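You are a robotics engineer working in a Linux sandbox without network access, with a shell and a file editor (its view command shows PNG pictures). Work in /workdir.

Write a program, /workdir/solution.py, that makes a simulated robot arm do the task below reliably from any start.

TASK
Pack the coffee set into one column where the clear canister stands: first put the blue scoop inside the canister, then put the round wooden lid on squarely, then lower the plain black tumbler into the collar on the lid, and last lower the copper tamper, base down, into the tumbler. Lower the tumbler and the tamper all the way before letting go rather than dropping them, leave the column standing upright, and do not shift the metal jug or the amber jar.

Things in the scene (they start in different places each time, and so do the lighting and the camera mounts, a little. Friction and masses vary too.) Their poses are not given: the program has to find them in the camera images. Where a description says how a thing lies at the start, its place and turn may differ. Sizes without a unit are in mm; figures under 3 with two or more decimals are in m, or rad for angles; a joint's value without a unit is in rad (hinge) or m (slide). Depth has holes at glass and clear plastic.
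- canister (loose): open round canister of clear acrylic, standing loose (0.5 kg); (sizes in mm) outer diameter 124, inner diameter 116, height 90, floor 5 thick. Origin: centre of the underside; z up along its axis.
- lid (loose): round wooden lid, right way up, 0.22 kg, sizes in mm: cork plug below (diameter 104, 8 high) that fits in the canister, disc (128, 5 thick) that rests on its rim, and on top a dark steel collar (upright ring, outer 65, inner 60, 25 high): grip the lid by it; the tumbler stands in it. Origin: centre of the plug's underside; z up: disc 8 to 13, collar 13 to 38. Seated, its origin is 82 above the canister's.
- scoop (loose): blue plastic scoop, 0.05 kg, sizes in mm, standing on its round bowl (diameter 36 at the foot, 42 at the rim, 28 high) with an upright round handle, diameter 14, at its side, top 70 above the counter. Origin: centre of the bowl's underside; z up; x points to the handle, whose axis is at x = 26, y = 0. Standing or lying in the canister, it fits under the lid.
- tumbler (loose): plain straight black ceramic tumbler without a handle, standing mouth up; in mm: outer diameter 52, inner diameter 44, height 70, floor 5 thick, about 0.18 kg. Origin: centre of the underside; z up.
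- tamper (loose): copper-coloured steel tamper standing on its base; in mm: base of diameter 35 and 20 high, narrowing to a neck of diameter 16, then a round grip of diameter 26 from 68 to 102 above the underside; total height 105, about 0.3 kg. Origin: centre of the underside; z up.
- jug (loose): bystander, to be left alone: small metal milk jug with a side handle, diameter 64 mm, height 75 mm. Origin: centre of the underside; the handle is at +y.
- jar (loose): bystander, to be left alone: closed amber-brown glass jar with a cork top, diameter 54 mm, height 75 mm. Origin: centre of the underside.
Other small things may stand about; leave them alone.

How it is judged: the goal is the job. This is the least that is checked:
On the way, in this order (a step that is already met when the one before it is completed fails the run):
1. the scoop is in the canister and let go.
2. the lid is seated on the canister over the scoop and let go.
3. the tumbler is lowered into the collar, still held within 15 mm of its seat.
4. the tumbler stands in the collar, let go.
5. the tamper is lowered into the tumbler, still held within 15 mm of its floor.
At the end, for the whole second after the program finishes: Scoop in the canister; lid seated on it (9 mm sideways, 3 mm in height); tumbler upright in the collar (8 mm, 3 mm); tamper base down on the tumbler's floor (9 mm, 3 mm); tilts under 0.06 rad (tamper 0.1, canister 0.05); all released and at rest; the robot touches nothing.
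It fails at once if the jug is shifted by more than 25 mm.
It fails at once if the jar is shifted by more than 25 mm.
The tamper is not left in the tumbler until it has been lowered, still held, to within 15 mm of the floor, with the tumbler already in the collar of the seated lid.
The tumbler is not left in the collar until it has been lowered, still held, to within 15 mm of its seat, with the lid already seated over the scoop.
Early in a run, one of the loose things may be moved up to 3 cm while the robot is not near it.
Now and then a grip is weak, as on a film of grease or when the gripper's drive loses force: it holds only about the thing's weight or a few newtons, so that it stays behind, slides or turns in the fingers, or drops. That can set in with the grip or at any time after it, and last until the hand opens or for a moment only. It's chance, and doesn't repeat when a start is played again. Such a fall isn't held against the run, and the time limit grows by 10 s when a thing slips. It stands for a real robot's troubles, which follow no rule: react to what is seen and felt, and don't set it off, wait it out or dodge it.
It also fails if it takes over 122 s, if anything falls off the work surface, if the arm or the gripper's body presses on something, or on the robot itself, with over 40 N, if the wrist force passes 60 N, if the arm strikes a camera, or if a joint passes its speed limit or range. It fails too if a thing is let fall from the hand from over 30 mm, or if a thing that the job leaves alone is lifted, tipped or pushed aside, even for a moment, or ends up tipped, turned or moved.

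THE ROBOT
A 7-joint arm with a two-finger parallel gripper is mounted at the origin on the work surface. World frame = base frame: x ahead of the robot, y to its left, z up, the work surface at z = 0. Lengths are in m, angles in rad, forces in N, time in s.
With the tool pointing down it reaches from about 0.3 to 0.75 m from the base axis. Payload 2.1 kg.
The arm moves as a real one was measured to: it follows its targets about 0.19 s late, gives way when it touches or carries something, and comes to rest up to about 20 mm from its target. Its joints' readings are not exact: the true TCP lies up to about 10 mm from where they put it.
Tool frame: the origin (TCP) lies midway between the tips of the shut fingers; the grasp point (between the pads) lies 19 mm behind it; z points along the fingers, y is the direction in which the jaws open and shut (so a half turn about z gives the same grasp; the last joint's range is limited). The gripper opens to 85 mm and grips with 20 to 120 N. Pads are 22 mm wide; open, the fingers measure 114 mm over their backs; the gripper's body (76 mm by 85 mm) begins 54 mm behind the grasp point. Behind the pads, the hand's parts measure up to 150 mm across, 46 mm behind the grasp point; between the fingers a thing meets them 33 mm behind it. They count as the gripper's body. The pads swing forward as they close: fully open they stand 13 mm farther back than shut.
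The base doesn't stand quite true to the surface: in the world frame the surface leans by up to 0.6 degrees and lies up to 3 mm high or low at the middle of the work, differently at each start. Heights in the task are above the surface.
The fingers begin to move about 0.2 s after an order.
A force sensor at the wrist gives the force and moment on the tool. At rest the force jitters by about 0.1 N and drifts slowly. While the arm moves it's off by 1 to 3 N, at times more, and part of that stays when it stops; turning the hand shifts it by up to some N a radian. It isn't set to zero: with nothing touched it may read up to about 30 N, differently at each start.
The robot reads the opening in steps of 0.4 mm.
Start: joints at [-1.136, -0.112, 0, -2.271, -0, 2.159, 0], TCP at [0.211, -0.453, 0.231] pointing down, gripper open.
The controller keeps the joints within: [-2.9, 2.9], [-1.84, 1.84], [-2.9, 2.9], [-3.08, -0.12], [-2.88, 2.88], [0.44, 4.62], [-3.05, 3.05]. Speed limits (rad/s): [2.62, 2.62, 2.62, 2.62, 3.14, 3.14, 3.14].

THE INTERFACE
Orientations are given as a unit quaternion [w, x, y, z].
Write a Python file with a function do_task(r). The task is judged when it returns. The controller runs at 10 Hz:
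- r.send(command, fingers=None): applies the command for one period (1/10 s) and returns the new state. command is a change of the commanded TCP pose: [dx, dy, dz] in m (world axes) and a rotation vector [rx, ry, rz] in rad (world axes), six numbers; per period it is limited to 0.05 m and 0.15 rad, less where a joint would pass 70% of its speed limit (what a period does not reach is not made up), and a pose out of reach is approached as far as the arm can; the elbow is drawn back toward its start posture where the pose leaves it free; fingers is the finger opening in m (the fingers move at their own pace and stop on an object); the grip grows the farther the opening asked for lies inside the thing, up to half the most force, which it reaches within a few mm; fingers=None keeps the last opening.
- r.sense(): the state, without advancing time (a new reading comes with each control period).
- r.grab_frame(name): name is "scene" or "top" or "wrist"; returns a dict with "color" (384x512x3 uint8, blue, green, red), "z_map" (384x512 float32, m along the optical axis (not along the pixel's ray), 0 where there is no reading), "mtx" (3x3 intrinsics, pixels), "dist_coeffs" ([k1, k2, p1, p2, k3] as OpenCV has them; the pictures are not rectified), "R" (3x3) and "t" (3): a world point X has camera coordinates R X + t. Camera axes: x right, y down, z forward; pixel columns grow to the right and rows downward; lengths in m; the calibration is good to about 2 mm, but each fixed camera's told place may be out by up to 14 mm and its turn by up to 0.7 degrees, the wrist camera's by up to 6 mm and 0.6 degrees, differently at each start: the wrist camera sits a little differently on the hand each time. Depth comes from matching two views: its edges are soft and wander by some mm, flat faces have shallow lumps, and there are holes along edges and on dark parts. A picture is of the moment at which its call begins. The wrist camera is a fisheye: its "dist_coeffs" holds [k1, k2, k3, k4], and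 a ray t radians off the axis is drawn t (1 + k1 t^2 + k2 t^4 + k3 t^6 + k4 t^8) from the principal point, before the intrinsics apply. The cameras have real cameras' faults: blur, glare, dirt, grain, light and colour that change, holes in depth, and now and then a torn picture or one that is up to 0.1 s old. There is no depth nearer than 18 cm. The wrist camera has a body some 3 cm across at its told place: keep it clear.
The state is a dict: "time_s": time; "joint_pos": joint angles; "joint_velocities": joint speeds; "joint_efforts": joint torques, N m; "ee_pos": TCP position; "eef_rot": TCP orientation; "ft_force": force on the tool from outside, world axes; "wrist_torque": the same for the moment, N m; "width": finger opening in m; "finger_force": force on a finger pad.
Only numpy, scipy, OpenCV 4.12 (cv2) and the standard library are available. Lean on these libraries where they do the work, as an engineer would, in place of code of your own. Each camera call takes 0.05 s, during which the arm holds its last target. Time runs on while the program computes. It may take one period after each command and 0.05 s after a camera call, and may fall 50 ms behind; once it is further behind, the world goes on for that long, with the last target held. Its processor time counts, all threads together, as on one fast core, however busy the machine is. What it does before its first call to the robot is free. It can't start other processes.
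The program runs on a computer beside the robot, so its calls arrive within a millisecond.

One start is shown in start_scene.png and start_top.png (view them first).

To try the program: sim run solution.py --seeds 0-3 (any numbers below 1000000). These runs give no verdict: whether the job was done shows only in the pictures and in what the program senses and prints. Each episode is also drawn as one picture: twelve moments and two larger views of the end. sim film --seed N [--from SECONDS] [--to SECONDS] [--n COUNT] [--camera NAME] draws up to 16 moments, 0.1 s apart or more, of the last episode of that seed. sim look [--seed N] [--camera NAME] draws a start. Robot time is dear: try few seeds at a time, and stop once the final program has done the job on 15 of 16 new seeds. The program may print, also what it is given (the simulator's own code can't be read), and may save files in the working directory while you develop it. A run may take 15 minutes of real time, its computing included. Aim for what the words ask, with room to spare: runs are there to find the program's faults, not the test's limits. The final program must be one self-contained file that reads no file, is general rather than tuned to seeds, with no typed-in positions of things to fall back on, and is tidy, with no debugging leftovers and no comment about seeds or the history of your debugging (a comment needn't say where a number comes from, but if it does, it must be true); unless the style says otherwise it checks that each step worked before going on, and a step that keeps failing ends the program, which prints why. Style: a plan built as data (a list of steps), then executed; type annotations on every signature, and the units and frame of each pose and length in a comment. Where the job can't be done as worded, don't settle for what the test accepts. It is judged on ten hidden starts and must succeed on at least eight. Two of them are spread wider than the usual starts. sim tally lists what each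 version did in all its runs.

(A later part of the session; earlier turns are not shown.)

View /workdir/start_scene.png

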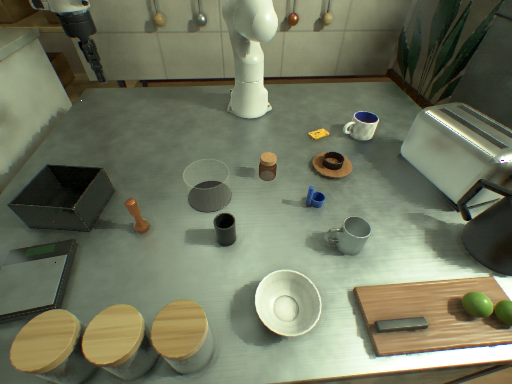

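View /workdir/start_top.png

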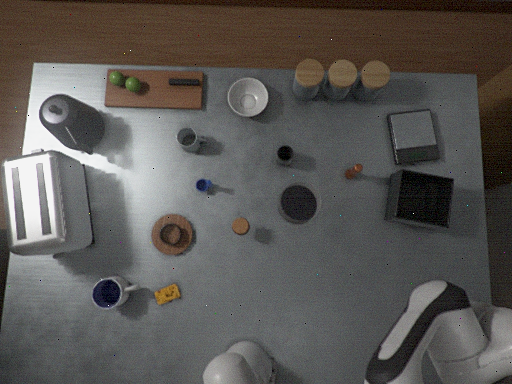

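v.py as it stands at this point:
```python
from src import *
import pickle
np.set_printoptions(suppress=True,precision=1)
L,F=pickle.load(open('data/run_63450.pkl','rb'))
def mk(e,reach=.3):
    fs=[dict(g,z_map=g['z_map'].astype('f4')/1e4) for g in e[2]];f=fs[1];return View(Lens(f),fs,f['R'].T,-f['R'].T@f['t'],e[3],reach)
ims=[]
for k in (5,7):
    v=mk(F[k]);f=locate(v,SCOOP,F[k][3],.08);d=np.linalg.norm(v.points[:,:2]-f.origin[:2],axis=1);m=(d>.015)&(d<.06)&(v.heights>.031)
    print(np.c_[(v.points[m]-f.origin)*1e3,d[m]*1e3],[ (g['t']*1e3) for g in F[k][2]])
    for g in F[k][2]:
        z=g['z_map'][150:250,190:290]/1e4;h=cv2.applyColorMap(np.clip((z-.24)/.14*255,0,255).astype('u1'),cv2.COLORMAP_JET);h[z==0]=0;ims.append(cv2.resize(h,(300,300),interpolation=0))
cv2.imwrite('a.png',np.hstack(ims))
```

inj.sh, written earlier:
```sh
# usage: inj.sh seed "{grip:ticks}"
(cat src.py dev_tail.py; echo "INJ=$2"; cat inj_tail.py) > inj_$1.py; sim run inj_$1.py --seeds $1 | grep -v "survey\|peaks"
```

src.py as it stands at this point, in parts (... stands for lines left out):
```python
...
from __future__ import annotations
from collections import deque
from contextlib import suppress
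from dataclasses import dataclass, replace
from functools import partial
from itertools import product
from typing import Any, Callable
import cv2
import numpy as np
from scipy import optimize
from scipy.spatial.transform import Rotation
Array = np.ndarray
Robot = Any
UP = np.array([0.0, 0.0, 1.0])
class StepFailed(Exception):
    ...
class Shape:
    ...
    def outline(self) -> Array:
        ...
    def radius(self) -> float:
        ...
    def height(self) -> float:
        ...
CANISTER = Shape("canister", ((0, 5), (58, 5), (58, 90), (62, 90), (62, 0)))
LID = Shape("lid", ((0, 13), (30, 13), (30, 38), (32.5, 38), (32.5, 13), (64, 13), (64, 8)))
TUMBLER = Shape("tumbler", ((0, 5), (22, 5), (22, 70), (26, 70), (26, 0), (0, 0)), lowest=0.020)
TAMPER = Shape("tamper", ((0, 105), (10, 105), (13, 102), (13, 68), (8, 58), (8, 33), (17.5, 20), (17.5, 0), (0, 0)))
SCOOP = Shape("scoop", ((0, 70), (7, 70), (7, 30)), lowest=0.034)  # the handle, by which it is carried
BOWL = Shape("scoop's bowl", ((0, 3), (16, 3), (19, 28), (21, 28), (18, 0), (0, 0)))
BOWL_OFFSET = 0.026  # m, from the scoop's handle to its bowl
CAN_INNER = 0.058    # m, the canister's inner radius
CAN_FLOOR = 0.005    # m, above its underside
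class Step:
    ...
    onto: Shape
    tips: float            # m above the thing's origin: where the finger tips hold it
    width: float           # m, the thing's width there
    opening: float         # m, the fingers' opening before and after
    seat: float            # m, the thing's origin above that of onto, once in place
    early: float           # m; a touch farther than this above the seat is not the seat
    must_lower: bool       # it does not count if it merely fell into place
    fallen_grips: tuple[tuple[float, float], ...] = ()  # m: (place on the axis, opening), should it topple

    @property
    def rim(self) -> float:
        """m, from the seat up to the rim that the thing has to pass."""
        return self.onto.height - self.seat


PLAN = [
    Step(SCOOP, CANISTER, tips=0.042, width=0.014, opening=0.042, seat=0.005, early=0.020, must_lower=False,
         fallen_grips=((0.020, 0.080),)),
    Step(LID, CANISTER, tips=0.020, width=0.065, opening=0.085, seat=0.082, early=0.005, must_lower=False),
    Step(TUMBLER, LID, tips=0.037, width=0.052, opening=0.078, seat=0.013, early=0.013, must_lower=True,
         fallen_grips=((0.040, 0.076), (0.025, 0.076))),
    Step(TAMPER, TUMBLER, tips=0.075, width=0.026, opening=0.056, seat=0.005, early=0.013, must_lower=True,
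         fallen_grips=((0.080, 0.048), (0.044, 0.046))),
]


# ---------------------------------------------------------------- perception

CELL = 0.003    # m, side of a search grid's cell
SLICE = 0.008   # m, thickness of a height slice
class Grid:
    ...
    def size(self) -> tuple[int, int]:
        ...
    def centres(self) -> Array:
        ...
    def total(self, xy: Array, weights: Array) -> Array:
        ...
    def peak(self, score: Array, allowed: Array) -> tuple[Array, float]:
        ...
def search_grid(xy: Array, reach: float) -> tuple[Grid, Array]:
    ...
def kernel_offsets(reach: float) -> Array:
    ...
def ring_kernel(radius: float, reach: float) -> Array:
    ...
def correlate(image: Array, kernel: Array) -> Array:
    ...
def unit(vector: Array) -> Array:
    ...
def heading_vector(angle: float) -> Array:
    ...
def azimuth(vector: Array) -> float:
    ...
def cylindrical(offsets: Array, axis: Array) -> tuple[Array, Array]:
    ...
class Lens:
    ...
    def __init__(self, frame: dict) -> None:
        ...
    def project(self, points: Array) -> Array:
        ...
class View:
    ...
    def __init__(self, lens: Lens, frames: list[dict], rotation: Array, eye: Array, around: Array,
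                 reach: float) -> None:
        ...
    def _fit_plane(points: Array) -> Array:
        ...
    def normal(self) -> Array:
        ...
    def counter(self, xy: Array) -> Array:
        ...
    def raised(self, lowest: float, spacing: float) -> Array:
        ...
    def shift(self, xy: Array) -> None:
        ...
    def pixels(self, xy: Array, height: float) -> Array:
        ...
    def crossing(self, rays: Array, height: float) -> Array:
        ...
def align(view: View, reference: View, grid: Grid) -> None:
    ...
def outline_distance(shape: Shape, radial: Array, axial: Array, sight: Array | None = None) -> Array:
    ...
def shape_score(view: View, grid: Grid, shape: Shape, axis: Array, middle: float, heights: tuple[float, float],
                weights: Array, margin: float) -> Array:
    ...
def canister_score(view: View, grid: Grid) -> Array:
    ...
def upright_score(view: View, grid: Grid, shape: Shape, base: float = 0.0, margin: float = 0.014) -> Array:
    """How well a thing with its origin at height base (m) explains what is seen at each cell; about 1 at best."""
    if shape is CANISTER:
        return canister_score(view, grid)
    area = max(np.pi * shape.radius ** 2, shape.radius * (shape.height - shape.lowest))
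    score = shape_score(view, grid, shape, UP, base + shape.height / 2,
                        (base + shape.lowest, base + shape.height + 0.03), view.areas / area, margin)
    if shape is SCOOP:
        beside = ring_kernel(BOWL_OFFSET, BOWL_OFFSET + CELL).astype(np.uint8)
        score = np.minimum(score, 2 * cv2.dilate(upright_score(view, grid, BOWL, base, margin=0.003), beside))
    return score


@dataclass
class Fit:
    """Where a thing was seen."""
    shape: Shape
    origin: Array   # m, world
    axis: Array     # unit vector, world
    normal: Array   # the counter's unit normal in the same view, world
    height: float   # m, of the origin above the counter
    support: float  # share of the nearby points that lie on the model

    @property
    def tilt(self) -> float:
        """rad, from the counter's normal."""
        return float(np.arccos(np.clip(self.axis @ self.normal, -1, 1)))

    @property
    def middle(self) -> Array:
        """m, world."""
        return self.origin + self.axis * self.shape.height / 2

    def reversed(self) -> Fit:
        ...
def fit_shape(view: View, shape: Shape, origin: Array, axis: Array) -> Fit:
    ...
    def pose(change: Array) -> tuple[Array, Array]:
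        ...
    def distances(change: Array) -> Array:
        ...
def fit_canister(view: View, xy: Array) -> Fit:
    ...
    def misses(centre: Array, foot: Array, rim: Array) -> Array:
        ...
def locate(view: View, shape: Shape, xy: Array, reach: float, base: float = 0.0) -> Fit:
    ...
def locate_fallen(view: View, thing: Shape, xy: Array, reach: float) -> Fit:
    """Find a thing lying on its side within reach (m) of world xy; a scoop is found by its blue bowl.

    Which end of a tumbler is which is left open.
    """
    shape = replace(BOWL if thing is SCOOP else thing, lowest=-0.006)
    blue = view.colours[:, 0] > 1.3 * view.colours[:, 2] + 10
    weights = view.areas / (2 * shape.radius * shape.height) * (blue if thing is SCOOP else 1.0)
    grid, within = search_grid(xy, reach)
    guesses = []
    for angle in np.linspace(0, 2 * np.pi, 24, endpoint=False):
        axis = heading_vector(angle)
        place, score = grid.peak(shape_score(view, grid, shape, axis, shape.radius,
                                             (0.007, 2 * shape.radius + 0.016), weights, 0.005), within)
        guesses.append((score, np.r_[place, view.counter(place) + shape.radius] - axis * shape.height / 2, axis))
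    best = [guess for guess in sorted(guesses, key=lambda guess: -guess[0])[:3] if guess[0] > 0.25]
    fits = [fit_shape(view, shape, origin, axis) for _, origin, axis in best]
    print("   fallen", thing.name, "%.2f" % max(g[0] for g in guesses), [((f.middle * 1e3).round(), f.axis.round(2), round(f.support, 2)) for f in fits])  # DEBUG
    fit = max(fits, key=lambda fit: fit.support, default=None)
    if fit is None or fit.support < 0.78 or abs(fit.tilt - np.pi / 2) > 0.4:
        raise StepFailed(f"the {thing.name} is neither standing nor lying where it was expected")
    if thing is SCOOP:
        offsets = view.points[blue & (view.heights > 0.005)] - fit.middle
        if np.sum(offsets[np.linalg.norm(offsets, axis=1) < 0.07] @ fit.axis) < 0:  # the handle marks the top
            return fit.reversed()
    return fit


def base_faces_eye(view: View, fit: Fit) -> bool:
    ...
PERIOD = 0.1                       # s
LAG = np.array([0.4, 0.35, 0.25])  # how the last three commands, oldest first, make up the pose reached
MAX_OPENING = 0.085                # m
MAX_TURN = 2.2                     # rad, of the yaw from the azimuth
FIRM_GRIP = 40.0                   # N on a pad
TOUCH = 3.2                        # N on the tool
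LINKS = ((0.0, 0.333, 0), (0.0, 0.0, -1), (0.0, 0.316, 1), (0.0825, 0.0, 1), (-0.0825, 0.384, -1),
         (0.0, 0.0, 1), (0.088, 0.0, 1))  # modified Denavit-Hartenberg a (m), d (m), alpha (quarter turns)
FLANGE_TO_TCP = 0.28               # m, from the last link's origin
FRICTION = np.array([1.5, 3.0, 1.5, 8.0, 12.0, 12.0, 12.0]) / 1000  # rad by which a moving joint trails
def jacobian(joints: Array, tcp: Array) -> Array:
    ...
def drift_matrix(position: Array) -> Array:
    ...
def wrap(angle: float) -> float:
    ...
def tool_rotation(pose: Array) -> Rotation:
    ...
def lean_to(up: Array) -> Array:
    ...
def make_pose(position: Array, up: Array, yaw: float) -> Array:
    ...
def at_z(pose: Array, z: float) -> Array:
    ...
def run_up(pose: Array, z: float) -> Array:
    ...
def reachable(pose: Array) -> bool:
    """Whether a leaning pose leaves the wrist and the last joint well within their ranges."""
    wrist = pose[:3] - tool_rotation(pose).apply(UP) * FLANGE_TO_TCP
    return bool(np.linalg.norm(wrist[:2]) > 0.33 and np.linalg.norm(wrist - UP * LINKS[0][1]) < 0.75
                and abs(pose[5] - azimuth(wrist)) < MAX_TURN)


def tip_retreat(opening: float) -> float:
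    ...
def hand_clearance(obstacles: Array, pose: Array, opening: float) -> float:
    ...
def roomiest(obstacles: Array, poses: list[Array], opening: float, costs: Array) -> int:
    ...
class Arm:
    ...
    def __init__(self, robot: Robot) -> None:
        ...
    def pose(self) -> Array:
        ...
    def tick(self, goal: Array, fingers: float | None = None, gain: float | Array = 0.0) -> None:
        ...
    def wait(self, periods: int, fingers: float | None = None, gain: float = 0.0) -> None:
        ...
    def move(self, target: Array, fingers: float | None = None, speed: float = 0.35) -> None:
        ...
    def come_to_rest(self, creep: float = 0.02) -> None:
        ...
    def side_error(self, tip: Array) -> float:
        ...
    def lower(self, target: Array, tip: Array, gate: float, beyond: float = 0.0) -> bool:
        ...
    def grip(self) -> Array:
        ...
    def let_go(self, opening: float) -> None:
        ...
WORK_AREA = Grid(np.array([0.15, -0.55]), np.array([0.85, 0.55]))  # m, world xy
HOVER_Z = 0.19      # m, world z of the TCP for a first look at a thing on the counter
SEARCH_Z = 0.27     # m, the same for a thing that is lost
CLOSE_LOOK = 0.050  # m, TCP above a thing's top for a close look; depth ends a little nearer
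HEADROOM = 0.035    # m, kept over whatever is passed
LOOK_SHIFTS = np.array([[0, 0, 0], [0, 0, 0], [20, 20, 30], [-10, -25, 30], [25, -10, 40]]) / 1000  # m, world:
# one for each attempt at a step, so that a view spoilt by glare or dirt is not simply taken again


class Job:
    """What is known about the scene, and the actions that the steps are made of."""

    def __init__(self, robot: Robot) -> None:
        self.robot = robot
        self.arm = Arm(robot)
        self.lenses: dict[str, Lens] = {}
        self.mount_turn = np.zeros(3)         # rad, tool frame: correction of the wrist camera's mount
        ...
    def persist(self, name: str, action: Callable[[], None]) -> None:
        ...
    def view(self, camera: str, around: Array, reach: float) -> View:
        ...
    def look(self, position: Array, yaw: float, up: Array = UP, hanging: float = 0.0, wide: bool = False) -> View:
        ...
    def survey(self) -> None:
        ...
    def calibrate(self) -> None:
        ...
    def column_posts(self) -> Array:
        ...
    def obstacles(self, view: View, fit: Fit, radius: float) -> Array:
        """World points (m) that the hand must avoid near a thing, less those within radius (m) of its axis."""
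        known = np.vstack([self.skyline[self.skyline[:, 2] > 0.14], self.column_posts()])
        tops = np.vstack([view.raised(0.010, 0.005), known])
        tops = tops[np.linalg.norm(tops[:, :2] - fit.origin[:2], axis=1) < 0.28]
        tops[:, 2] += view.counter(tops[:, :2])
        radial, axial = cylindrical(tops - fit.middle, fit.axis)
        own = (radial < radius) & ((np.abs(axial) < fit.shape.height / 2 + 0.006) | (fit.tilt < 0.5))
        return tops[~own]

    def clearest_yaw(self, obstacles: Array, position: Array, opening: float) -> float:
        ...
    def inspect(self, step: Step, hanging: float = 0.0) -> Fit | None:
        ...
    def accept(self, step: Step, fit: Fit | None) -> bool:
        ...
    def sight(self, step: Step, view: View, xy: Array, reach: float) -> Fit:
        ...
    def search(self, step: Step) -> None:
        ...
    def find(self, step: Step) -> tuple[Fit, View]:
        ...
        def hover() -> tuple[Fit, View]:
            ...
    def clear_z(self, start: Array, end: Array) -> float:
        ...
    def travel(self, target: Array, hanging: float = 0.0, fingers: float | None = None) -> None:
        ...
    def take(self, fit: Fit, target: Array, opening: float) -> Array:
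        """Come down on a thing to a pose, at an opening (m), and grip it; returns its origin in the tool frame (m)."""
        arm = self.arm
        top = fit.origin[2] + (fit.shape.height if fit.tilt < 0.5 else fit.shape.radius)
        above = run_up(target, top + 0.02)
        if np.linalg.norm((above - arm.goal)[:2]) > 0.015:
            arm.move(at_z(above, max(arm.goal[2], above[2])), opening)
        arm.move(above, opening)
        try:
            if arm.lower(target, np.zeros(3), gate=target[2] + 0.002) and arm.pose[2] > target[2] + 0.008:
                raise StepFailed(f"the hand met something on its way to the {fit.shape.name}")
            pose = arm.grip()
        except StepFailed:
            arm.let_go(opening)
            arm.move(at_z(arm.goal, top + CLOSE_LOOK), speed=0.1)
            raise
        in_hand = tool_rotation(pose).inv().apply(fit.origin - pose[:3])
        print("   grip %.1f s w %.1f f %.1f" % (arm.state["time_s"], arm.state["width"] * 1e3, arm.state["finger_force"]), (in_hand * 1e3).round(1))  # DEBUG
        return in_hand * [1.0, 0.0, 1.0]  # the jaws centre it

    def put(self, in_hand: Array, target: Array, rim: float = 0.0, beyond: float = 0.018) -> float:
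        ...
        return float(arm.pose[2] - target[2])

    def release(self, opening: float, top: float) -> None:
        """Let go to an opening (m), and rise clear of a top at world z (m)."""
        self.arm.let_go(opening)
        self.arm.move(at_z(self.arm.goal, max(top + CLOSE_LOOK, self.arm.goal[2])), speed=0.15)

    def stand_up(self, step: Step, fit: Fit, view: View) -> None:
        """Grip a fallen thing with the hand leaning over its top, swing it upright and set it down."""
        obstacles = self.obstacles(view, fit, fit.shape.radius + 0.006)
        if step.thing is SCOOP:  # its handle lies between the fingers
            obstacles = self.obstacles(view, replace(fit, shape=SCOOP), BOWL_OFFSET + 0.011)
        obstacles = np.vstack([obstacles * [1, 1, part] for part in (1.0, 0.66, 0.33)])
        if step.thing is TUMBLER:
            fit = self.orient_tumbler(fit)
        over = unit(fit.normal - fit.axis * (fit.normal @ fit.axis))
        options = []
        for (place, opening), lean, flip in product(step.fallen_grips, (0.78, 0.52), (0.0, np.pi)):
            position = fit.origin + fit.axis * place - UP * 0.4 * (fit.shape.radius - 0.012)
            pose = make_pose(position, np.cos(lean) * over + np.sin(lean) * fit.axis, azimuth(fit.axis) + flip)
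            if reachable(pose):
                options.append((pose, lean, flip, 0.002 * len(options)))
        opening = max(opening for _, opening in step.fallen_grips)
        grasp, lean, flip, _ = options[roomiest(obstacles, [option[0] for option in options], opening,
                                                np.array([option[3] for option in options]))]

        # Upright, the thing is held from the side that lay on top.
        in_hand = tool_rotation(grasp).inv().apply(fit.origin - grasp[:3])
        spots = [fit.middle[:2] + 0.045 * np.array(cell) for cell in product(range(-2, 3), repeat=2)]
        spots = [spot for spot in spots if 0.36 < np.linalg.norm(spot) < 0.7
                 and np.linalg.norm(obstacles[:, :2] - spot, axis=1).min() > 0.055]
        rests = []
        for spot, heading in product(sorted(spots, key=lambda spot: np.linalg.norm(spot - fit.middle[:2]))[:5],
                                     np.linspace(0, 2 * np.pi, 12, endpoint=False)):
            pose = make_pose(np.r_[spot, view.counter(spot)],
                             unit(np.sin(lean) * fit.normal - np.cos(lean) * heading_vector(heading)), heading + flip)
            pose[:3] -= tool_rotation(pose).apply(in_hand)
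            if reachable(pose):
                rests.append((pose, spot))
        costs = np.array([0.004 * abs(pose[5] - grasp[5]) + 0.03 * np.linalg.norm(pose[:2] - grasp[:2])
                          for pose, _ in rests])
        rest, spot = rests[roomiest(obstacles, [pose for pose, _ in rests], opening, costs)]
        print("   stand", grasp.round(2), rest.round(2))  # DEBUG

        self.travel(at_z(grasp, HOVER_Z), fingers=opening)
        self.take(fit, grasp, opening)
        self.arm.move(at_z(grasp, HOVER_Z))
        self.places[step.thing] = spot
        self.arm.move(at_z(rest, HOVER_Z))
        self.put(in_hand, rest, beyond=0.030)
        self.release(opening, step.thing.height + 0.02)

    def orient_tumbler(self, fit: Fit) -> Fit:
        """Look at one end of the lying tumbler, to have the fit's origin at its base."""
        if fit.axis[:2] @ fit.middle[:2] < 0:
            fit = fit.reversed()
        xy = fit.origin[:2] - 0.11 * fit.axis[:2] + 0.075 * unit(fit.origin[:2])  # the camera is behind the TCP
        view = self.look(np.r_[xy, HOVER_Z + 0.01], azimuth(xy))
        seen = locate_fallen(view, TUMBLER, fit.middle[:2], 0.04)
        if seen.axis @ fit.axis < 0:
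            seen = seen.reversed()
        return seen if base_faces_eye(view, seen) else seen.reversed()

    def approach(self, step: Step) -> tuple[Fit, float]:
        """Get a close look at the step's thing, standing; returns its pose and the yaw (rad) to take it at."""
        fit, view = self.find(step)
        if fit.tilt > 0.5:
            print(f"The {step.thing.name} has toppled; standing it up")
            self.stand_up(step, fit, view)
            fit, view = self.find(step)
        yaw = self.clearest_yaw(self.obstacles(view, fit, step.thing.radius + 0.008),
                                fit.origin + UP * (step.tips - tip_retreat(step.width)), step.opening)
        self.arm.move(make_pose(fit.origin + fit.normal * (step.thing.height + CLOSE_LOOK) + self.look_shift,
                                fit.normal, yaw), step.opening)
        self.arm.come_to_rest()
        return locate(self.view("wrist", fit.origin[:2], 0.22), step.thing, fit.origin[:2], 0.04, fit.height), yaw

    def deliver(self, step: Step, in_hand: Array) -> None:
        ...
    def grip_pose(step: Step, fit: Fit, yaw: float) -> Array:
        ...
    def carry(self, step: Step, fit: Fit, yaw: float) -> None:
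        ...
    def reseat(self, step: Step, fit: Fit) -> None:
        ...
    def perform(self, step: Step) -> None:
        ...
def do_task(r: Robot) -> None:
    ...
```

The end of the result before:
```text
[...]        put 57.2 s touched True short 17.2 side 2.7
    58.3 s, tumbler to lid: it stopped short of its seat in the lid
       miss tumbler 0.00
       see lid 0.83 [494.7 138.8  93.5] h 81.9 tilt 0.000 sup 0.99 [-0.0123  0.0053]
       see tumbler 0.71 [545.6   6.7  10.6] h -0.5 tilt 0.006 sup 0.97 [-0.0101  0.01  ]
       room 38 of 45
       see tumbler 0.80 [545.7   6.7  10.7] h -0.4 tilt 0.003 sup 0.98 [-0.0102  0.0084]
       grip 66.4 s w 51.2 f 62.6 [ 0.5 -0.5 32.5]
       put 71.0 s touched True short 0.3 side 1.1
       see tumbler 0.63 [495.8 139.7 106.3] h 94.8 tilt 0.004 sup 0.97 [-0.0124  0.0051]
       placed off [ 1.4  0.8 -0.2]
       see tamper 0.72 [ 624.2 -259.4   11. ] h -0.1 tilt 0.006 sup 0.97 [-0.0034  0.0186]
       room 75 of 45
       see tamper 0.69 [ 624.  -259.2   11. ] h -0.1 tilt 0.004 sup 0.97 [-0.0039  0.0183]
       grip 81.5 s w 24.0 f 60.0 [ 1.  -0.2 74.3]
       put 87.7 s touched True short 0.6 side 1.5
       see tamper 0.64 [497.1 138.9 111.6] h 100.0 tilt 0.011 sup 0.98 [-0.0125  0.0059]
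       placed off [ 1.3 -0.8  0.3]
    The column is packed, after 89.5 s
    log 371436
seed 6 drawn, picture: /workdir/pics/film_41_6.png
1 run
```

```bash
cd /workdir; cat > v.py <<'E'
from src import *
import pickle
np.set_printoptions(suppress=True,precision=1)
L,F=pickle.load(open('data/run_48660.pkl','rb'))
ims=[]
for k in (6,7,-3,-2):
    g=F[k][2][1];z=g['z_map'][150:300,165:315]/1e4;h=cv2.applyColorMap(np.clip((z-.17)/.2*255,0,255).astype('u1'),cv2.COLORMAP_JET);h[z==0]=0
    ims.append(np.vstack([cv2.resize(a,(375,375),interpolation=0) for a in (g['color'][150:300,165:315],h)]))
cv2.imwrite('a.png',np.hstack(ims))
E
python3 v.py
```

View /workdir/a.png

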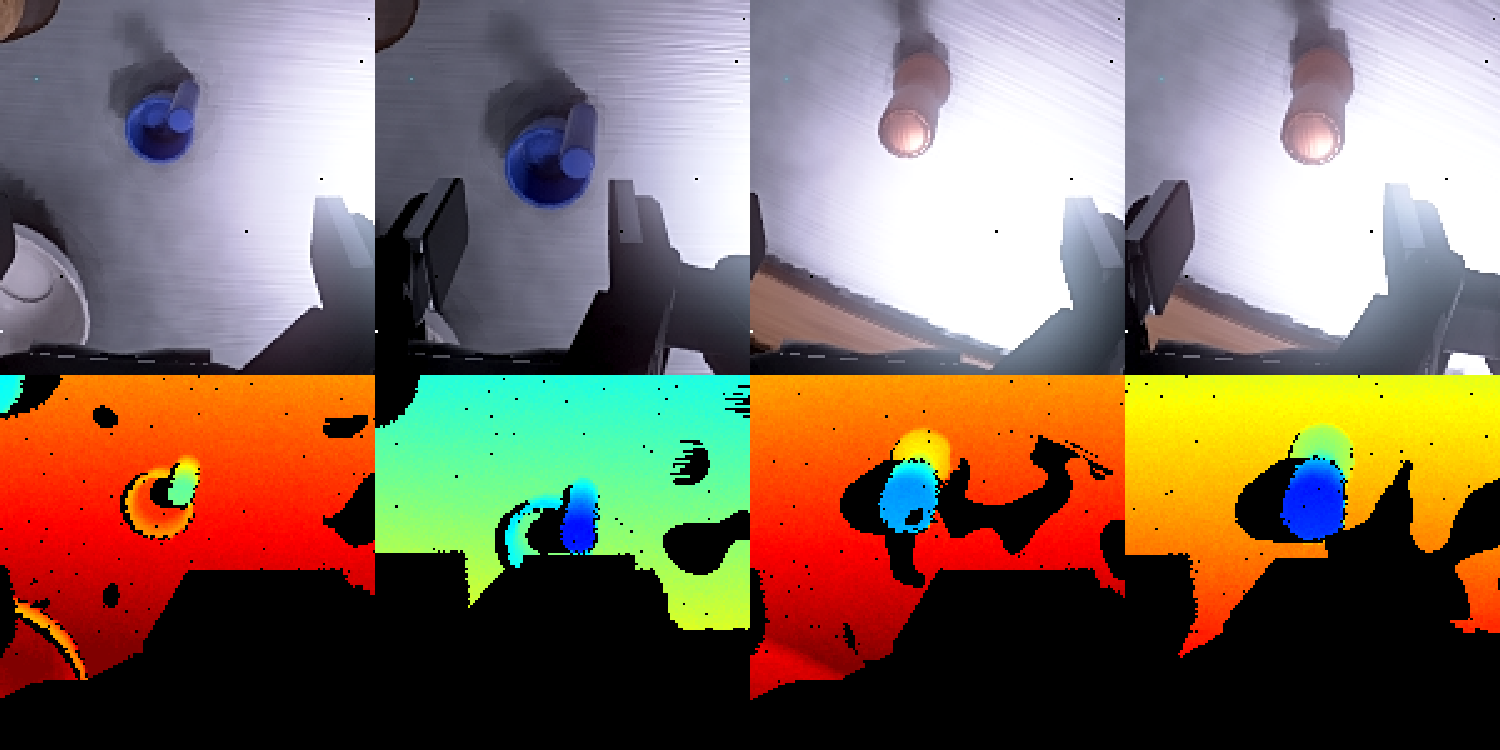

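```bash
cd /workdir; python3 - <<'E'
s=open('src.py').read()
def rep(a,b):
    global s
    assert s.count(a)==1,(s.count(a),a)
    s=s.replace(a,b)
rep("fit.support < 0.78 or abs(fit.tilt","fit.support < (0.6 if thing is SCOOP else 0.78) or abs(fit.tilt")
i=s.index("    def stand_up(");j=s.index("    def orient_tumbler(")
s=s[:i]+'''    def stand_up(self, step: Step, fit: Fit, view: View) -> None:
        """Grip a fallen thing with the hand leaning over its top, swing it upright and set it down.

        Where the hand cannot lean, the thing is only laid down again at a better place and heading.
        """
        if step.thing is SCOOP:  # its handle lies between the fingers too
            obstacles = self.obstacles(view, replace(fit, shape=SCOOP), BOWL_OFFSET + 0.011)
        else:
            obstacles = self.obstacles(view, fit, fit.shape.radius + 0.006)
        obstacles = np.vstack([obstacles * [1, 1, part] for part in (1.0, 0.66, 0.33)])
        if step.thing is TUMBLER:
            fit = self.orient_tumbler(fit)
        opening = step.fallen_opening
        grasp, lean = fallen_grasp(step, fit, obstacles)
        in_hand = tool_rotation(grasp).inv().apply(fit.origin - grasp[:3])
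        rest = resting_pose(fit, grasp, lean, in_hand, obstacles, opening)
        print("   stand", grasp.round(2), rest.round(2))  # DEBUG
        z = max(HOVER_Z, self.clear_z(grasp[:2], rest[:2]) + fit.shape.height)
        self.travel(at_z(grasp, HOVER_Z), fingers=opening)
        self.take(fit, grasp, opening)
        self.arm.move(at_z(grasp, z))
        self.places[step.thing] = rest[:2]
        self.arm.move(at_z(rest, z))
        self.put(in_hand, rest, beyond=0.030)
        self.release(opening, step.thing.height + 0.02)

'''+s[j:]
rep('''class Job:
''','''def fallen_grasp(step: Step, fit: Fit, obstacles: Array) -> tuple[Array, float]:
    """A pose across a lying thing, clear of obstacles (m, world), and its lean (rad) toward the thing's top."""
    over = unit(fit.normal - fit.axis * (fit.normal @ fit.axis))
    options = []
    for (lean, cost), place, flip in product(((0.78, 0.0), (0.52, 0.004), (0.0, 0.018)), step.fallen_grips, (0, np.pi)):
        position = fit.origin + fit.axis * place - UP * 0.4 * (fit.shape.radius - 0.012)
        pose = make_pose(position, np.cos(lean) * over + np.sin(lean) * fit.axis, azimuth(fit.axis) + flip)
        if reachable(pose):
            options.append((pose, lean, cost + 0.001 * abs(pose[5] - azimuth(position))))
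    poses, costs = [pose for pose, _, _ in options], [cost for _, _, cost in options]
    return options[roomiest(obstacles, poses, step.fallen_opening, np.array(costs))][:2]


def resting_pose(fit: Fit, grasp: Array, lean: float, in_hand: Array, obstacles: Array, opening: float) -> Array:
    """Where to set down a lying thing that is held as fallen_grasp gives (origin in the tool frame, m).

    It is stood upright on a spot free of obstacles (m, world); with no lean it is laid there, top toward the base.
    """
    spots = [fit.middle[:2] + 0.04 * np.array(cell) for cell in product(range(-4, 5), repeat=2)]
    farthest, room = (0.70, 0.055) if lean else (0.64, 0.065)
    spots = [spot for spot in spots if 0.40 < np.linalg.norm(spot) < farthest
             and np.linalg.norm(obstacles[:, :2] - spot, axis=1).min() > room]
    poses = []
    for spot in sorted(spots, key=lambda spot: np.linalg.norm(spot - fit.middle[:2]))[:5]:
        for turn in np.linspace(-np.pi, np.pi, 12, endpoint=False):
            top = heading_vector(azimuth(fit.axis) + turn)
            if lean:  # upright, it is held from the side that lay on top
                origin = np.r_[spot, fit.origin[2] - fit.height]
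                pose = make_pose(origin, unit(np.sin(lean) * fit.normal - np.cos(lean) * top), grasp[5] + turn)
                pose[:3] -= tool_rotation(pose).apply(in_hand)
            else:
                pose = make_pose(np.r_[spot, grasp[2]], fit.normal, grasp[5] + turn)
            if reachable(pose) and (lean or top[:2] @ unit(spot) < 0.1):
                poses.append(pose)
    costs = [0.004 * abs(pose[5] - grasp[5]) + 0.03 * np.linalg.norm(pose[:2] - grasp[:2]) for pose in poses]
    return poses[roomiest(obstacles, poses, opening, np.array(costs))]


class Job:
''')
rep('''    fallen_grips: tuple[tuple[float, float], ...] = ()  # m: (place on the axis, opening), should it topple
''','''    fallen_grips: tuple[float, ...] = ()  # m up its axis: where it can be gripped should it topple
    fallen_opening: float = 0.0           # m, the fingers' opening for that
''')
rep("fallen_grips=((0.020, 0.080),))","fallen_grips=(0.020,), fallen_opening=0.080)")
rep("fallen_grips=((0.040, 0.076), (0.025, 0.076)))","fallen_grips=(0.040, 0.025), fallen_opening=0.076)")
rep("fallen_grips=((0.080, 0.048), (0.044, 0.046)))","fallen_grips=(0.080, 0.044), fallen_opening=0.048)")
rep('''        if fit.tilt > 0.5:
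            print(f"The {step.thing.name} has toppled; standing it up")
            self.stand_up(step, fit, view)
            fit, view = self.find(step)
''','''        for _ in range(2):
            if fit.lying:
                print(f"The {step.thing.name} has toppled; standing it up")
                self.stand_up(step, fit, view)
                fit, view = self.find(step)
        if fit.lying:
            raise StepFailed(f"the {step.thing.name} does not stay standing")
''')
rep("(fit.shape.height if fit.tilt < 0.5 else fit.shape.radius)","(fit.shape.radius if fit.lying else fit.shape.height)")
rep("| (fit.tilt < 0.5))","| (not fit.lying))")
rep('''    @property
    def middle(''','''    @property
    def lying(self) -> bool:
        return self.tilt > 0.5

    @property
    def middle(''')
rep('''        self.arm.move(make_pose(fit.origin + fit.normal * (step.thing.height + CLOSE_LOOK) + self.look_shift,
                                fit.normal, yaw), step.opening)
''','''        ahead = 0.012 * heading_vector(yaw)  # keeps the thing out of the fingers' shadow in depth
        position = fit.origin + fit.normal * (step.thing.height + CLOSE_LOOK) + ahead + self.look_shift
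        self.arm.move(make_pose(position, fit.normal, yaw), step.opening)
''')
rep("np.linalg.norm(wrist - UP * LINKS[0][1]) < 0.75","np.linalg.norm(wrist - UP * LINKS[0][1]) < 0.77")
rep('''"""Whether a leaning pose leaves''','''"""Whether a pose leaves''')
open('src.py','w').write(s)
E
rm -f data/run_*; (bash inj.sh 14 "{1:20}" > o1.txt & bash inj.sh 16 "{1:12}" > o2.txt & bash inj.sh 17 "{4:22}" > o3.txt & wait); cat o1.txt o2.txt o3.txt | grep -v "see lid 0.[789].* h -0" | cut -c1-170
```

```text
seed 14: ran (109.0 s, 2.2 s of it while the program computed)
  printed:
       calib [ 5.2  0.4 -1.4  1.5 -9.5 25.3] 0.17
       see scoop 0.92 [557.1  60.6   5.7] h -0.2 tilt 0.006 sup 0.96 [-0.0222  0.0133]
       room 17 of 45
       see scoop 0.89 [557.1  60.2   5.5] h -0.1 tilt 0.007 sup 0.97 [-0.0222  0.0129]
       grip 20.9 s w 12.2 f 58.4 [ 0.4 -0.3 42. ]
       INJECT 22.2
    23.0 s, scoop to canister: it slipped out of the fingers
       see canister 0.42 [ 579.9 -267.7    8.2] h 0.0 tilt 0.000 sup 0.75 [-0.0166  0.0249]
       room 69 of 45
       scoop area 0.0
       miss scoop 0.00
       fallen scoop 0.18 []
       see scoop 0.44 [ 663.  -127.8    5.7] h 0.0 tilt 0.008 sup 0.16 [-0.0154  0.0249]
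       fallen scoop 0.85 [(array([ 665., -128.,   25.]), array([-0.11, -0.98,  0.17]), 0.77), (array([ 665., -128.,   25.]), array([-0.11, -0.98,  0.16]), 0.76), (array([
       see scoop 0.31 [ 660.2 -143.9  -21. ] h -28.9 tilt 0.227 sup 0.57 [-0.0192  0.0219]
       fallen scoop 0.86 [(array([ 665., -129.,   28.]), array([-0.11, -0.98,  0.14]), 0.78), (array([ 665., -126.,   27.]), array([-0.07, -0.99,  0.12]), 0.84), (array([
    The scoop has toppled; standing it up
       room 44 of 6
       room 53 of 34
       stand [ 0.67 -0.13  0.02  0.4  -0.05 -1.65] [ 0.59 -0.13  0.03 -0.95 -0.46 -1.12]
       grip 36.1 s w 37.2 f 59.9 [-18.1   0.7   8.4]
       put 42.4 s touched True short -5.2 side 1.2
       see scoop 0.93 [ 615.8 -136.3    7.5] h -0.1 tilt 0.036 sup 0.95 [-0.0187  0.0202]
       room 18 of 45
       see scoop 0.84 [ 616.2 -138.5    7.2] h -0.2 tilt 0.012 sup 0.97 [-0.019   0.0222]
       grip 50.5 s w 12.2 f 58.4 [ 0.2  0.5 41.7]
       see canister 0.45 [ 578.6 -267.5    7.4] h 0.0 tilt 0.000 sup 0.82 [-0.0143  0.0248]
       room 69 of 45
       scoop area 5.708046440841536
       put 58.2 s touched True short 0.3 side 0.4
       see canister 0.43 [ 579.7 -267.5    7.7] h 0.0 tilt 0.000 sup 0.78 [-0.0156  0.0242]
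       room 69 of 45
       scoop area 903.546969698542
       room 1000 of 45
       grip 70.0 s w 61.9 f 69.6 [-1.1 -0.1 14.8]
       put 75.4 s touched True short 0.4 side 1.4
       see lid 0.80 [ 577.6 -264.4   89.5] h 81.9 tilt 0.001 sup 0.99 [-0.0148  0.0231]
       placed off [-0.8  1.2 -0.1]
       see tumbler 0.78 [666.1 195.8   6.3] h -0.5 tilt 0.010 sup 0.96 [-0.0262  0.012 ]
       room 49 of 45
       see tumbler 0.78 [666.5 195.7   6.1] h -0.4 tilt 0.002 sup 0.97 [-0.0263  0.0122]
       grip 85.6 s w 51.2 f 62.6 [ 0.4 -0.1 33.4]
       put 91.3 s touched True short 0.2 side 0.9
       see tumbler 0.67 [ 576.3 -263.4  102.3] h 94.7 tilt 0.007 sup 0.97 [-0.0146  0.0234]
       placed off [-1.2  0.7 -0.2]
       see tamper 0.66 [699.3 -28.2   7.3] h -0.3 tilt 0.004 sup 0.97 [-0.0219  0.0194]
       room 71 of 45
       see tamper 0.61 [699.4 -28.2   7.2] h -0.2 tilt 0.008 sup 0.97 [-0.0219  0.0194]
       grip 99.8 s w 24.3 f 58.9 [ 0.2  0.5 74.2]
       put 105.8 s touched True short 0.3 side 1.1
       see tamper 0.66 [ 576.3 -264.9  107.6] h 100.0 tilt 0.016 sup 0.99 [-0.0144  0.0241]
       placed off [ 0.1 -1.6  0.3]
    The column is packed, after 107.7 s
    log 268311
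seed 14 drawn, picture: /workdir/pics/film_44_14.png
1 run
seed 16: ran (33.37 s, 1.82 s of it while the program computed)
  printed:
       calib [-1.9 -4.8 -2.  -0.9 -8.8 29.7] 0.15
       see scoop 0.89 [ 719.3 -186.3   12. ] h -0.2 tilt 0.011 sup 0.97 [-0.01    0.0246]
       room 18 of 45
       see scoop 0.83 [ 720.3 -187.    12.2] h -0.1 tilt 0.011 sup 0.97 [-0.0113  0.0239]
       grip 20.9 s w 11.8 f 58.4 [ 0.6 -0.3 41.8]
       INJECT 21.45
    22.2 s, scoop to canister: it slipped out of the fingers
       see scoop 0.38 [ 755.2 -189.3   17.5] h 5.1 tilt 0.541 sup 0.27 [-0.0108  0.0244]
       fallen scoop 1.07 [(array([ 776., -192.,   32.]), array([ 0.74, -0.66,  0.13]), 0.77), (array([ 776., -192.,   32.]), array([ 0.74, -0.66,  0.13]), 0.8), (array([ 
    The scoop has toppled; standing it up
       room 0 of 0
    23.8 s, scoop to canister: there is no room for the hand
       miss scoop 0.30
       fallen scoop 0.91 [(array([ 776., -192.,   32.]), array([ 0.75, -0.66,  0.11]), 0.77), (array([ 776., -192.,   32.]), array([ 0.74, -0.66,  0.11]), 0.77), (array([
    The scoop has toppled; standing it up
       room 0 of 0
    26.8 s, scoop to canister: there is no room for the hand
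       see scoop 0.37 [ 736.2 -182.8   34.8] h 23.4 tilt 1.339 sup 0.68 [-0.0098  0.0269]
       fallen scoop 0.92 [(array([ 776., -193.,   31.]), array([ 0.74, -0.67,  0.11]), 0.73), (array([ 776., -193.,   31.]), array([ 0.74, -0.67,  0.11]), 0.72), (array([
    The scoop has toppled; standing it up
       room 0 of 0
    29.3 s, scoop to canister: there is no room for the hand
       see scoop 0.36 [ 775.3 -193.1   12.4] h 0.0 tilt 0.000 sup 0.17 [-0.0108  0.0261]
       fallen scoop 0.91 [(array([ 776., -192.,   32.]), array([ 0.75, -0.65,  0.1 ]), 0.77), (array([ 776., -192.,   32.]), array([ 0.76, -0.65,  0.1 ]), 0.78), (array([
    The scoop has toppled; standing it up
       room 0 of 0
    32.0 s, scoop to canister: there is no room for the hand
    Stopped: scoop to canister failed 5 times
    log 12395
seed 16 drawn, picture: /workdir/pics/film_46_16.png
1 run
seed 17: ran (105.62 s, 3.22 s of it while the program computed)
  printed:
       see lid 0.69 [ 357.6 -277.4    6.4] h -0.2 tilt 0.001 sup 0.98 [-0.0119  0.0078]
       calib [ -3.8  -1.5   4.6  -0.8 -10.8  31.8] 0.08
       see scoop 0.90 [640.8 142.8  11.5] h -0.2 tilt 0.020 sup 0.97 [-0.022   0.0013]
       room 17 of 45
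       see scoop 0.76 [641.7 141.6  11.2] h -0.1 tilt 0.008 sup 0.96 [-0.0217  0.0014]
       grip 19.6 s w 11.8 f 58.4 [ 0.4 -0.2 41.8]
       see canister 0.39 [438.6 167.2  10.2] h 0.0 tilt 0.000 sup 0.77 [-0.0226 -0.004 ]
       room 1000 of 45
       scoop area 28.861259595547295
       put 26.6 s touched True short -0.5 side 1.4
       see canister 0.43 [438.4 167.3  10.1] h 0.0 tilt 0.000 sup 0.76 [-0.0222 -0.0046]
       room 1000 of 45
       scoop area 790.4961758092751
       room 1000 of 45
       grip 37.7 s w 63.0 f 65.9 [-1.1 -0.3 15.1]
       put 42.1 s touched True short 0.8 side 1.3
       see lid 0.79 [437.7 168.1  92.1] h 82.0 tilt 0.000 sup 0.99 [-0.0212 -0.004 ]
       placed off [ 1.   1.1 -0. ]
       see tumbler 0.80 [ 644.3 -180.6    9.2] h -0.4 tilt 0.005 sup 0.98 [-0.0149  0.01  ]
       room 32 of 45
       see tumbler 0.64 [ 644.2 -181.     8.7] h -0.4 tilt 0.005 sup 0.98 [-0.015   0.0102]
       grip 53.8 s w 50.8 f 62.6 [ 0.3 -0.4 33.2]
       put 58.9 s touched True short 1.7 side 2.2
       see tumbler 0.66 [438.2 171.  105. ] h 94.8 tilt 0.003 sup 0.97 [-0.0213 -0.003 ]
       placed off [ 0.8  2.9 -0.1]
       see tamper 0.76 [663.3  26.9  10.9] h -0.2 tilt 0.004 sup 0.98 [-0.02    0.0053]
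       room 110 of 45
       see tamper 0.60 [663.4  26.7  10.5] h -0.1 tilt 0.009 sup 0.97 [-0.02    0.0056]
       grip 67.2 s w 24.0 f 59.5 [ 0.1 -0.1 74.5]
       INJECT 68.7167
    69.5 s, tamper to tumbler: it slipped out of the fingers
       miss tamper 0.00
       see tumbler 0.61 [439.9 171.  104.9] h 94.7 tilt 0.002 sup 0.96 [-0.0219 -0.0025]
       miss tamper 0.00
       fallen tamper 0.15 []
       see tamper 0.38 [552.1 158.9  15. ] h 2.9 tilt 0.122 sup 0.66 [-0.023  -0.0019]
       fallen tamper 0.54 [(array([589., 153.,  28.]), array([ 0.99, -0.13, -0.03]), 0.9), (array([589., 153.,  28.]), array([ 0.99, -0.13, -0.03]), 0.9), (array([587., 1
       see tamper 0.34 [551.7 156.1  12.8] h 2.6 tilt 0.039 sup 0.61 [-0.0222  0.0008]
       fallen tamper 0.56 [(array([589., 151.,  26.]), array([ 0.99, -0.13, -0.03]), 0.96), (array([589., 151.,  26.]), array([ 0.99, -0.13, -0.03]), 0.96), (array([575.,
    The tamper has toppled; standing it up
       room 72 of 3
       room 51 of 34
       stand [ 0.58  0.15  0.02  0.07  0.54 -0.13] [ 0.63  0.15  0.05 -0.97 -0.42 -1.17]
       grip 81.7 s w 9.3 f 55.2 [-37.9   0.6  21.4]
       put 89.1 s touched True short -2.9 side 1.0
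       see tamper 0.67 [633.4 136.   11.4] h -0.2 tilt 0.005 sup 0.97 [-0.0224  0.0018]
       room 1000 of 45
       see tamper 0.64 [634.  136.2  11.1] h -0.1 tilt 0.009 sup 0.96 [-0.0223  0.0022]
       grip 97.0 s w 24.0 f 58.8 [ 0.1  0.1 74.4]
       put 102.3 s touched True short 0.2 side 2.0
       see tamper 0.64 [439.  170.  110.3] h 100.1 tilt 0.003 sup 0.98 [-0.0215 -0.0025]
       placed off [-0.8 -1.   0.4]
    The column is packed, after 104.2 s
    log 32825
seed 17 drawn, picture: /workdir/pics/film_45_17.png
1 run
```

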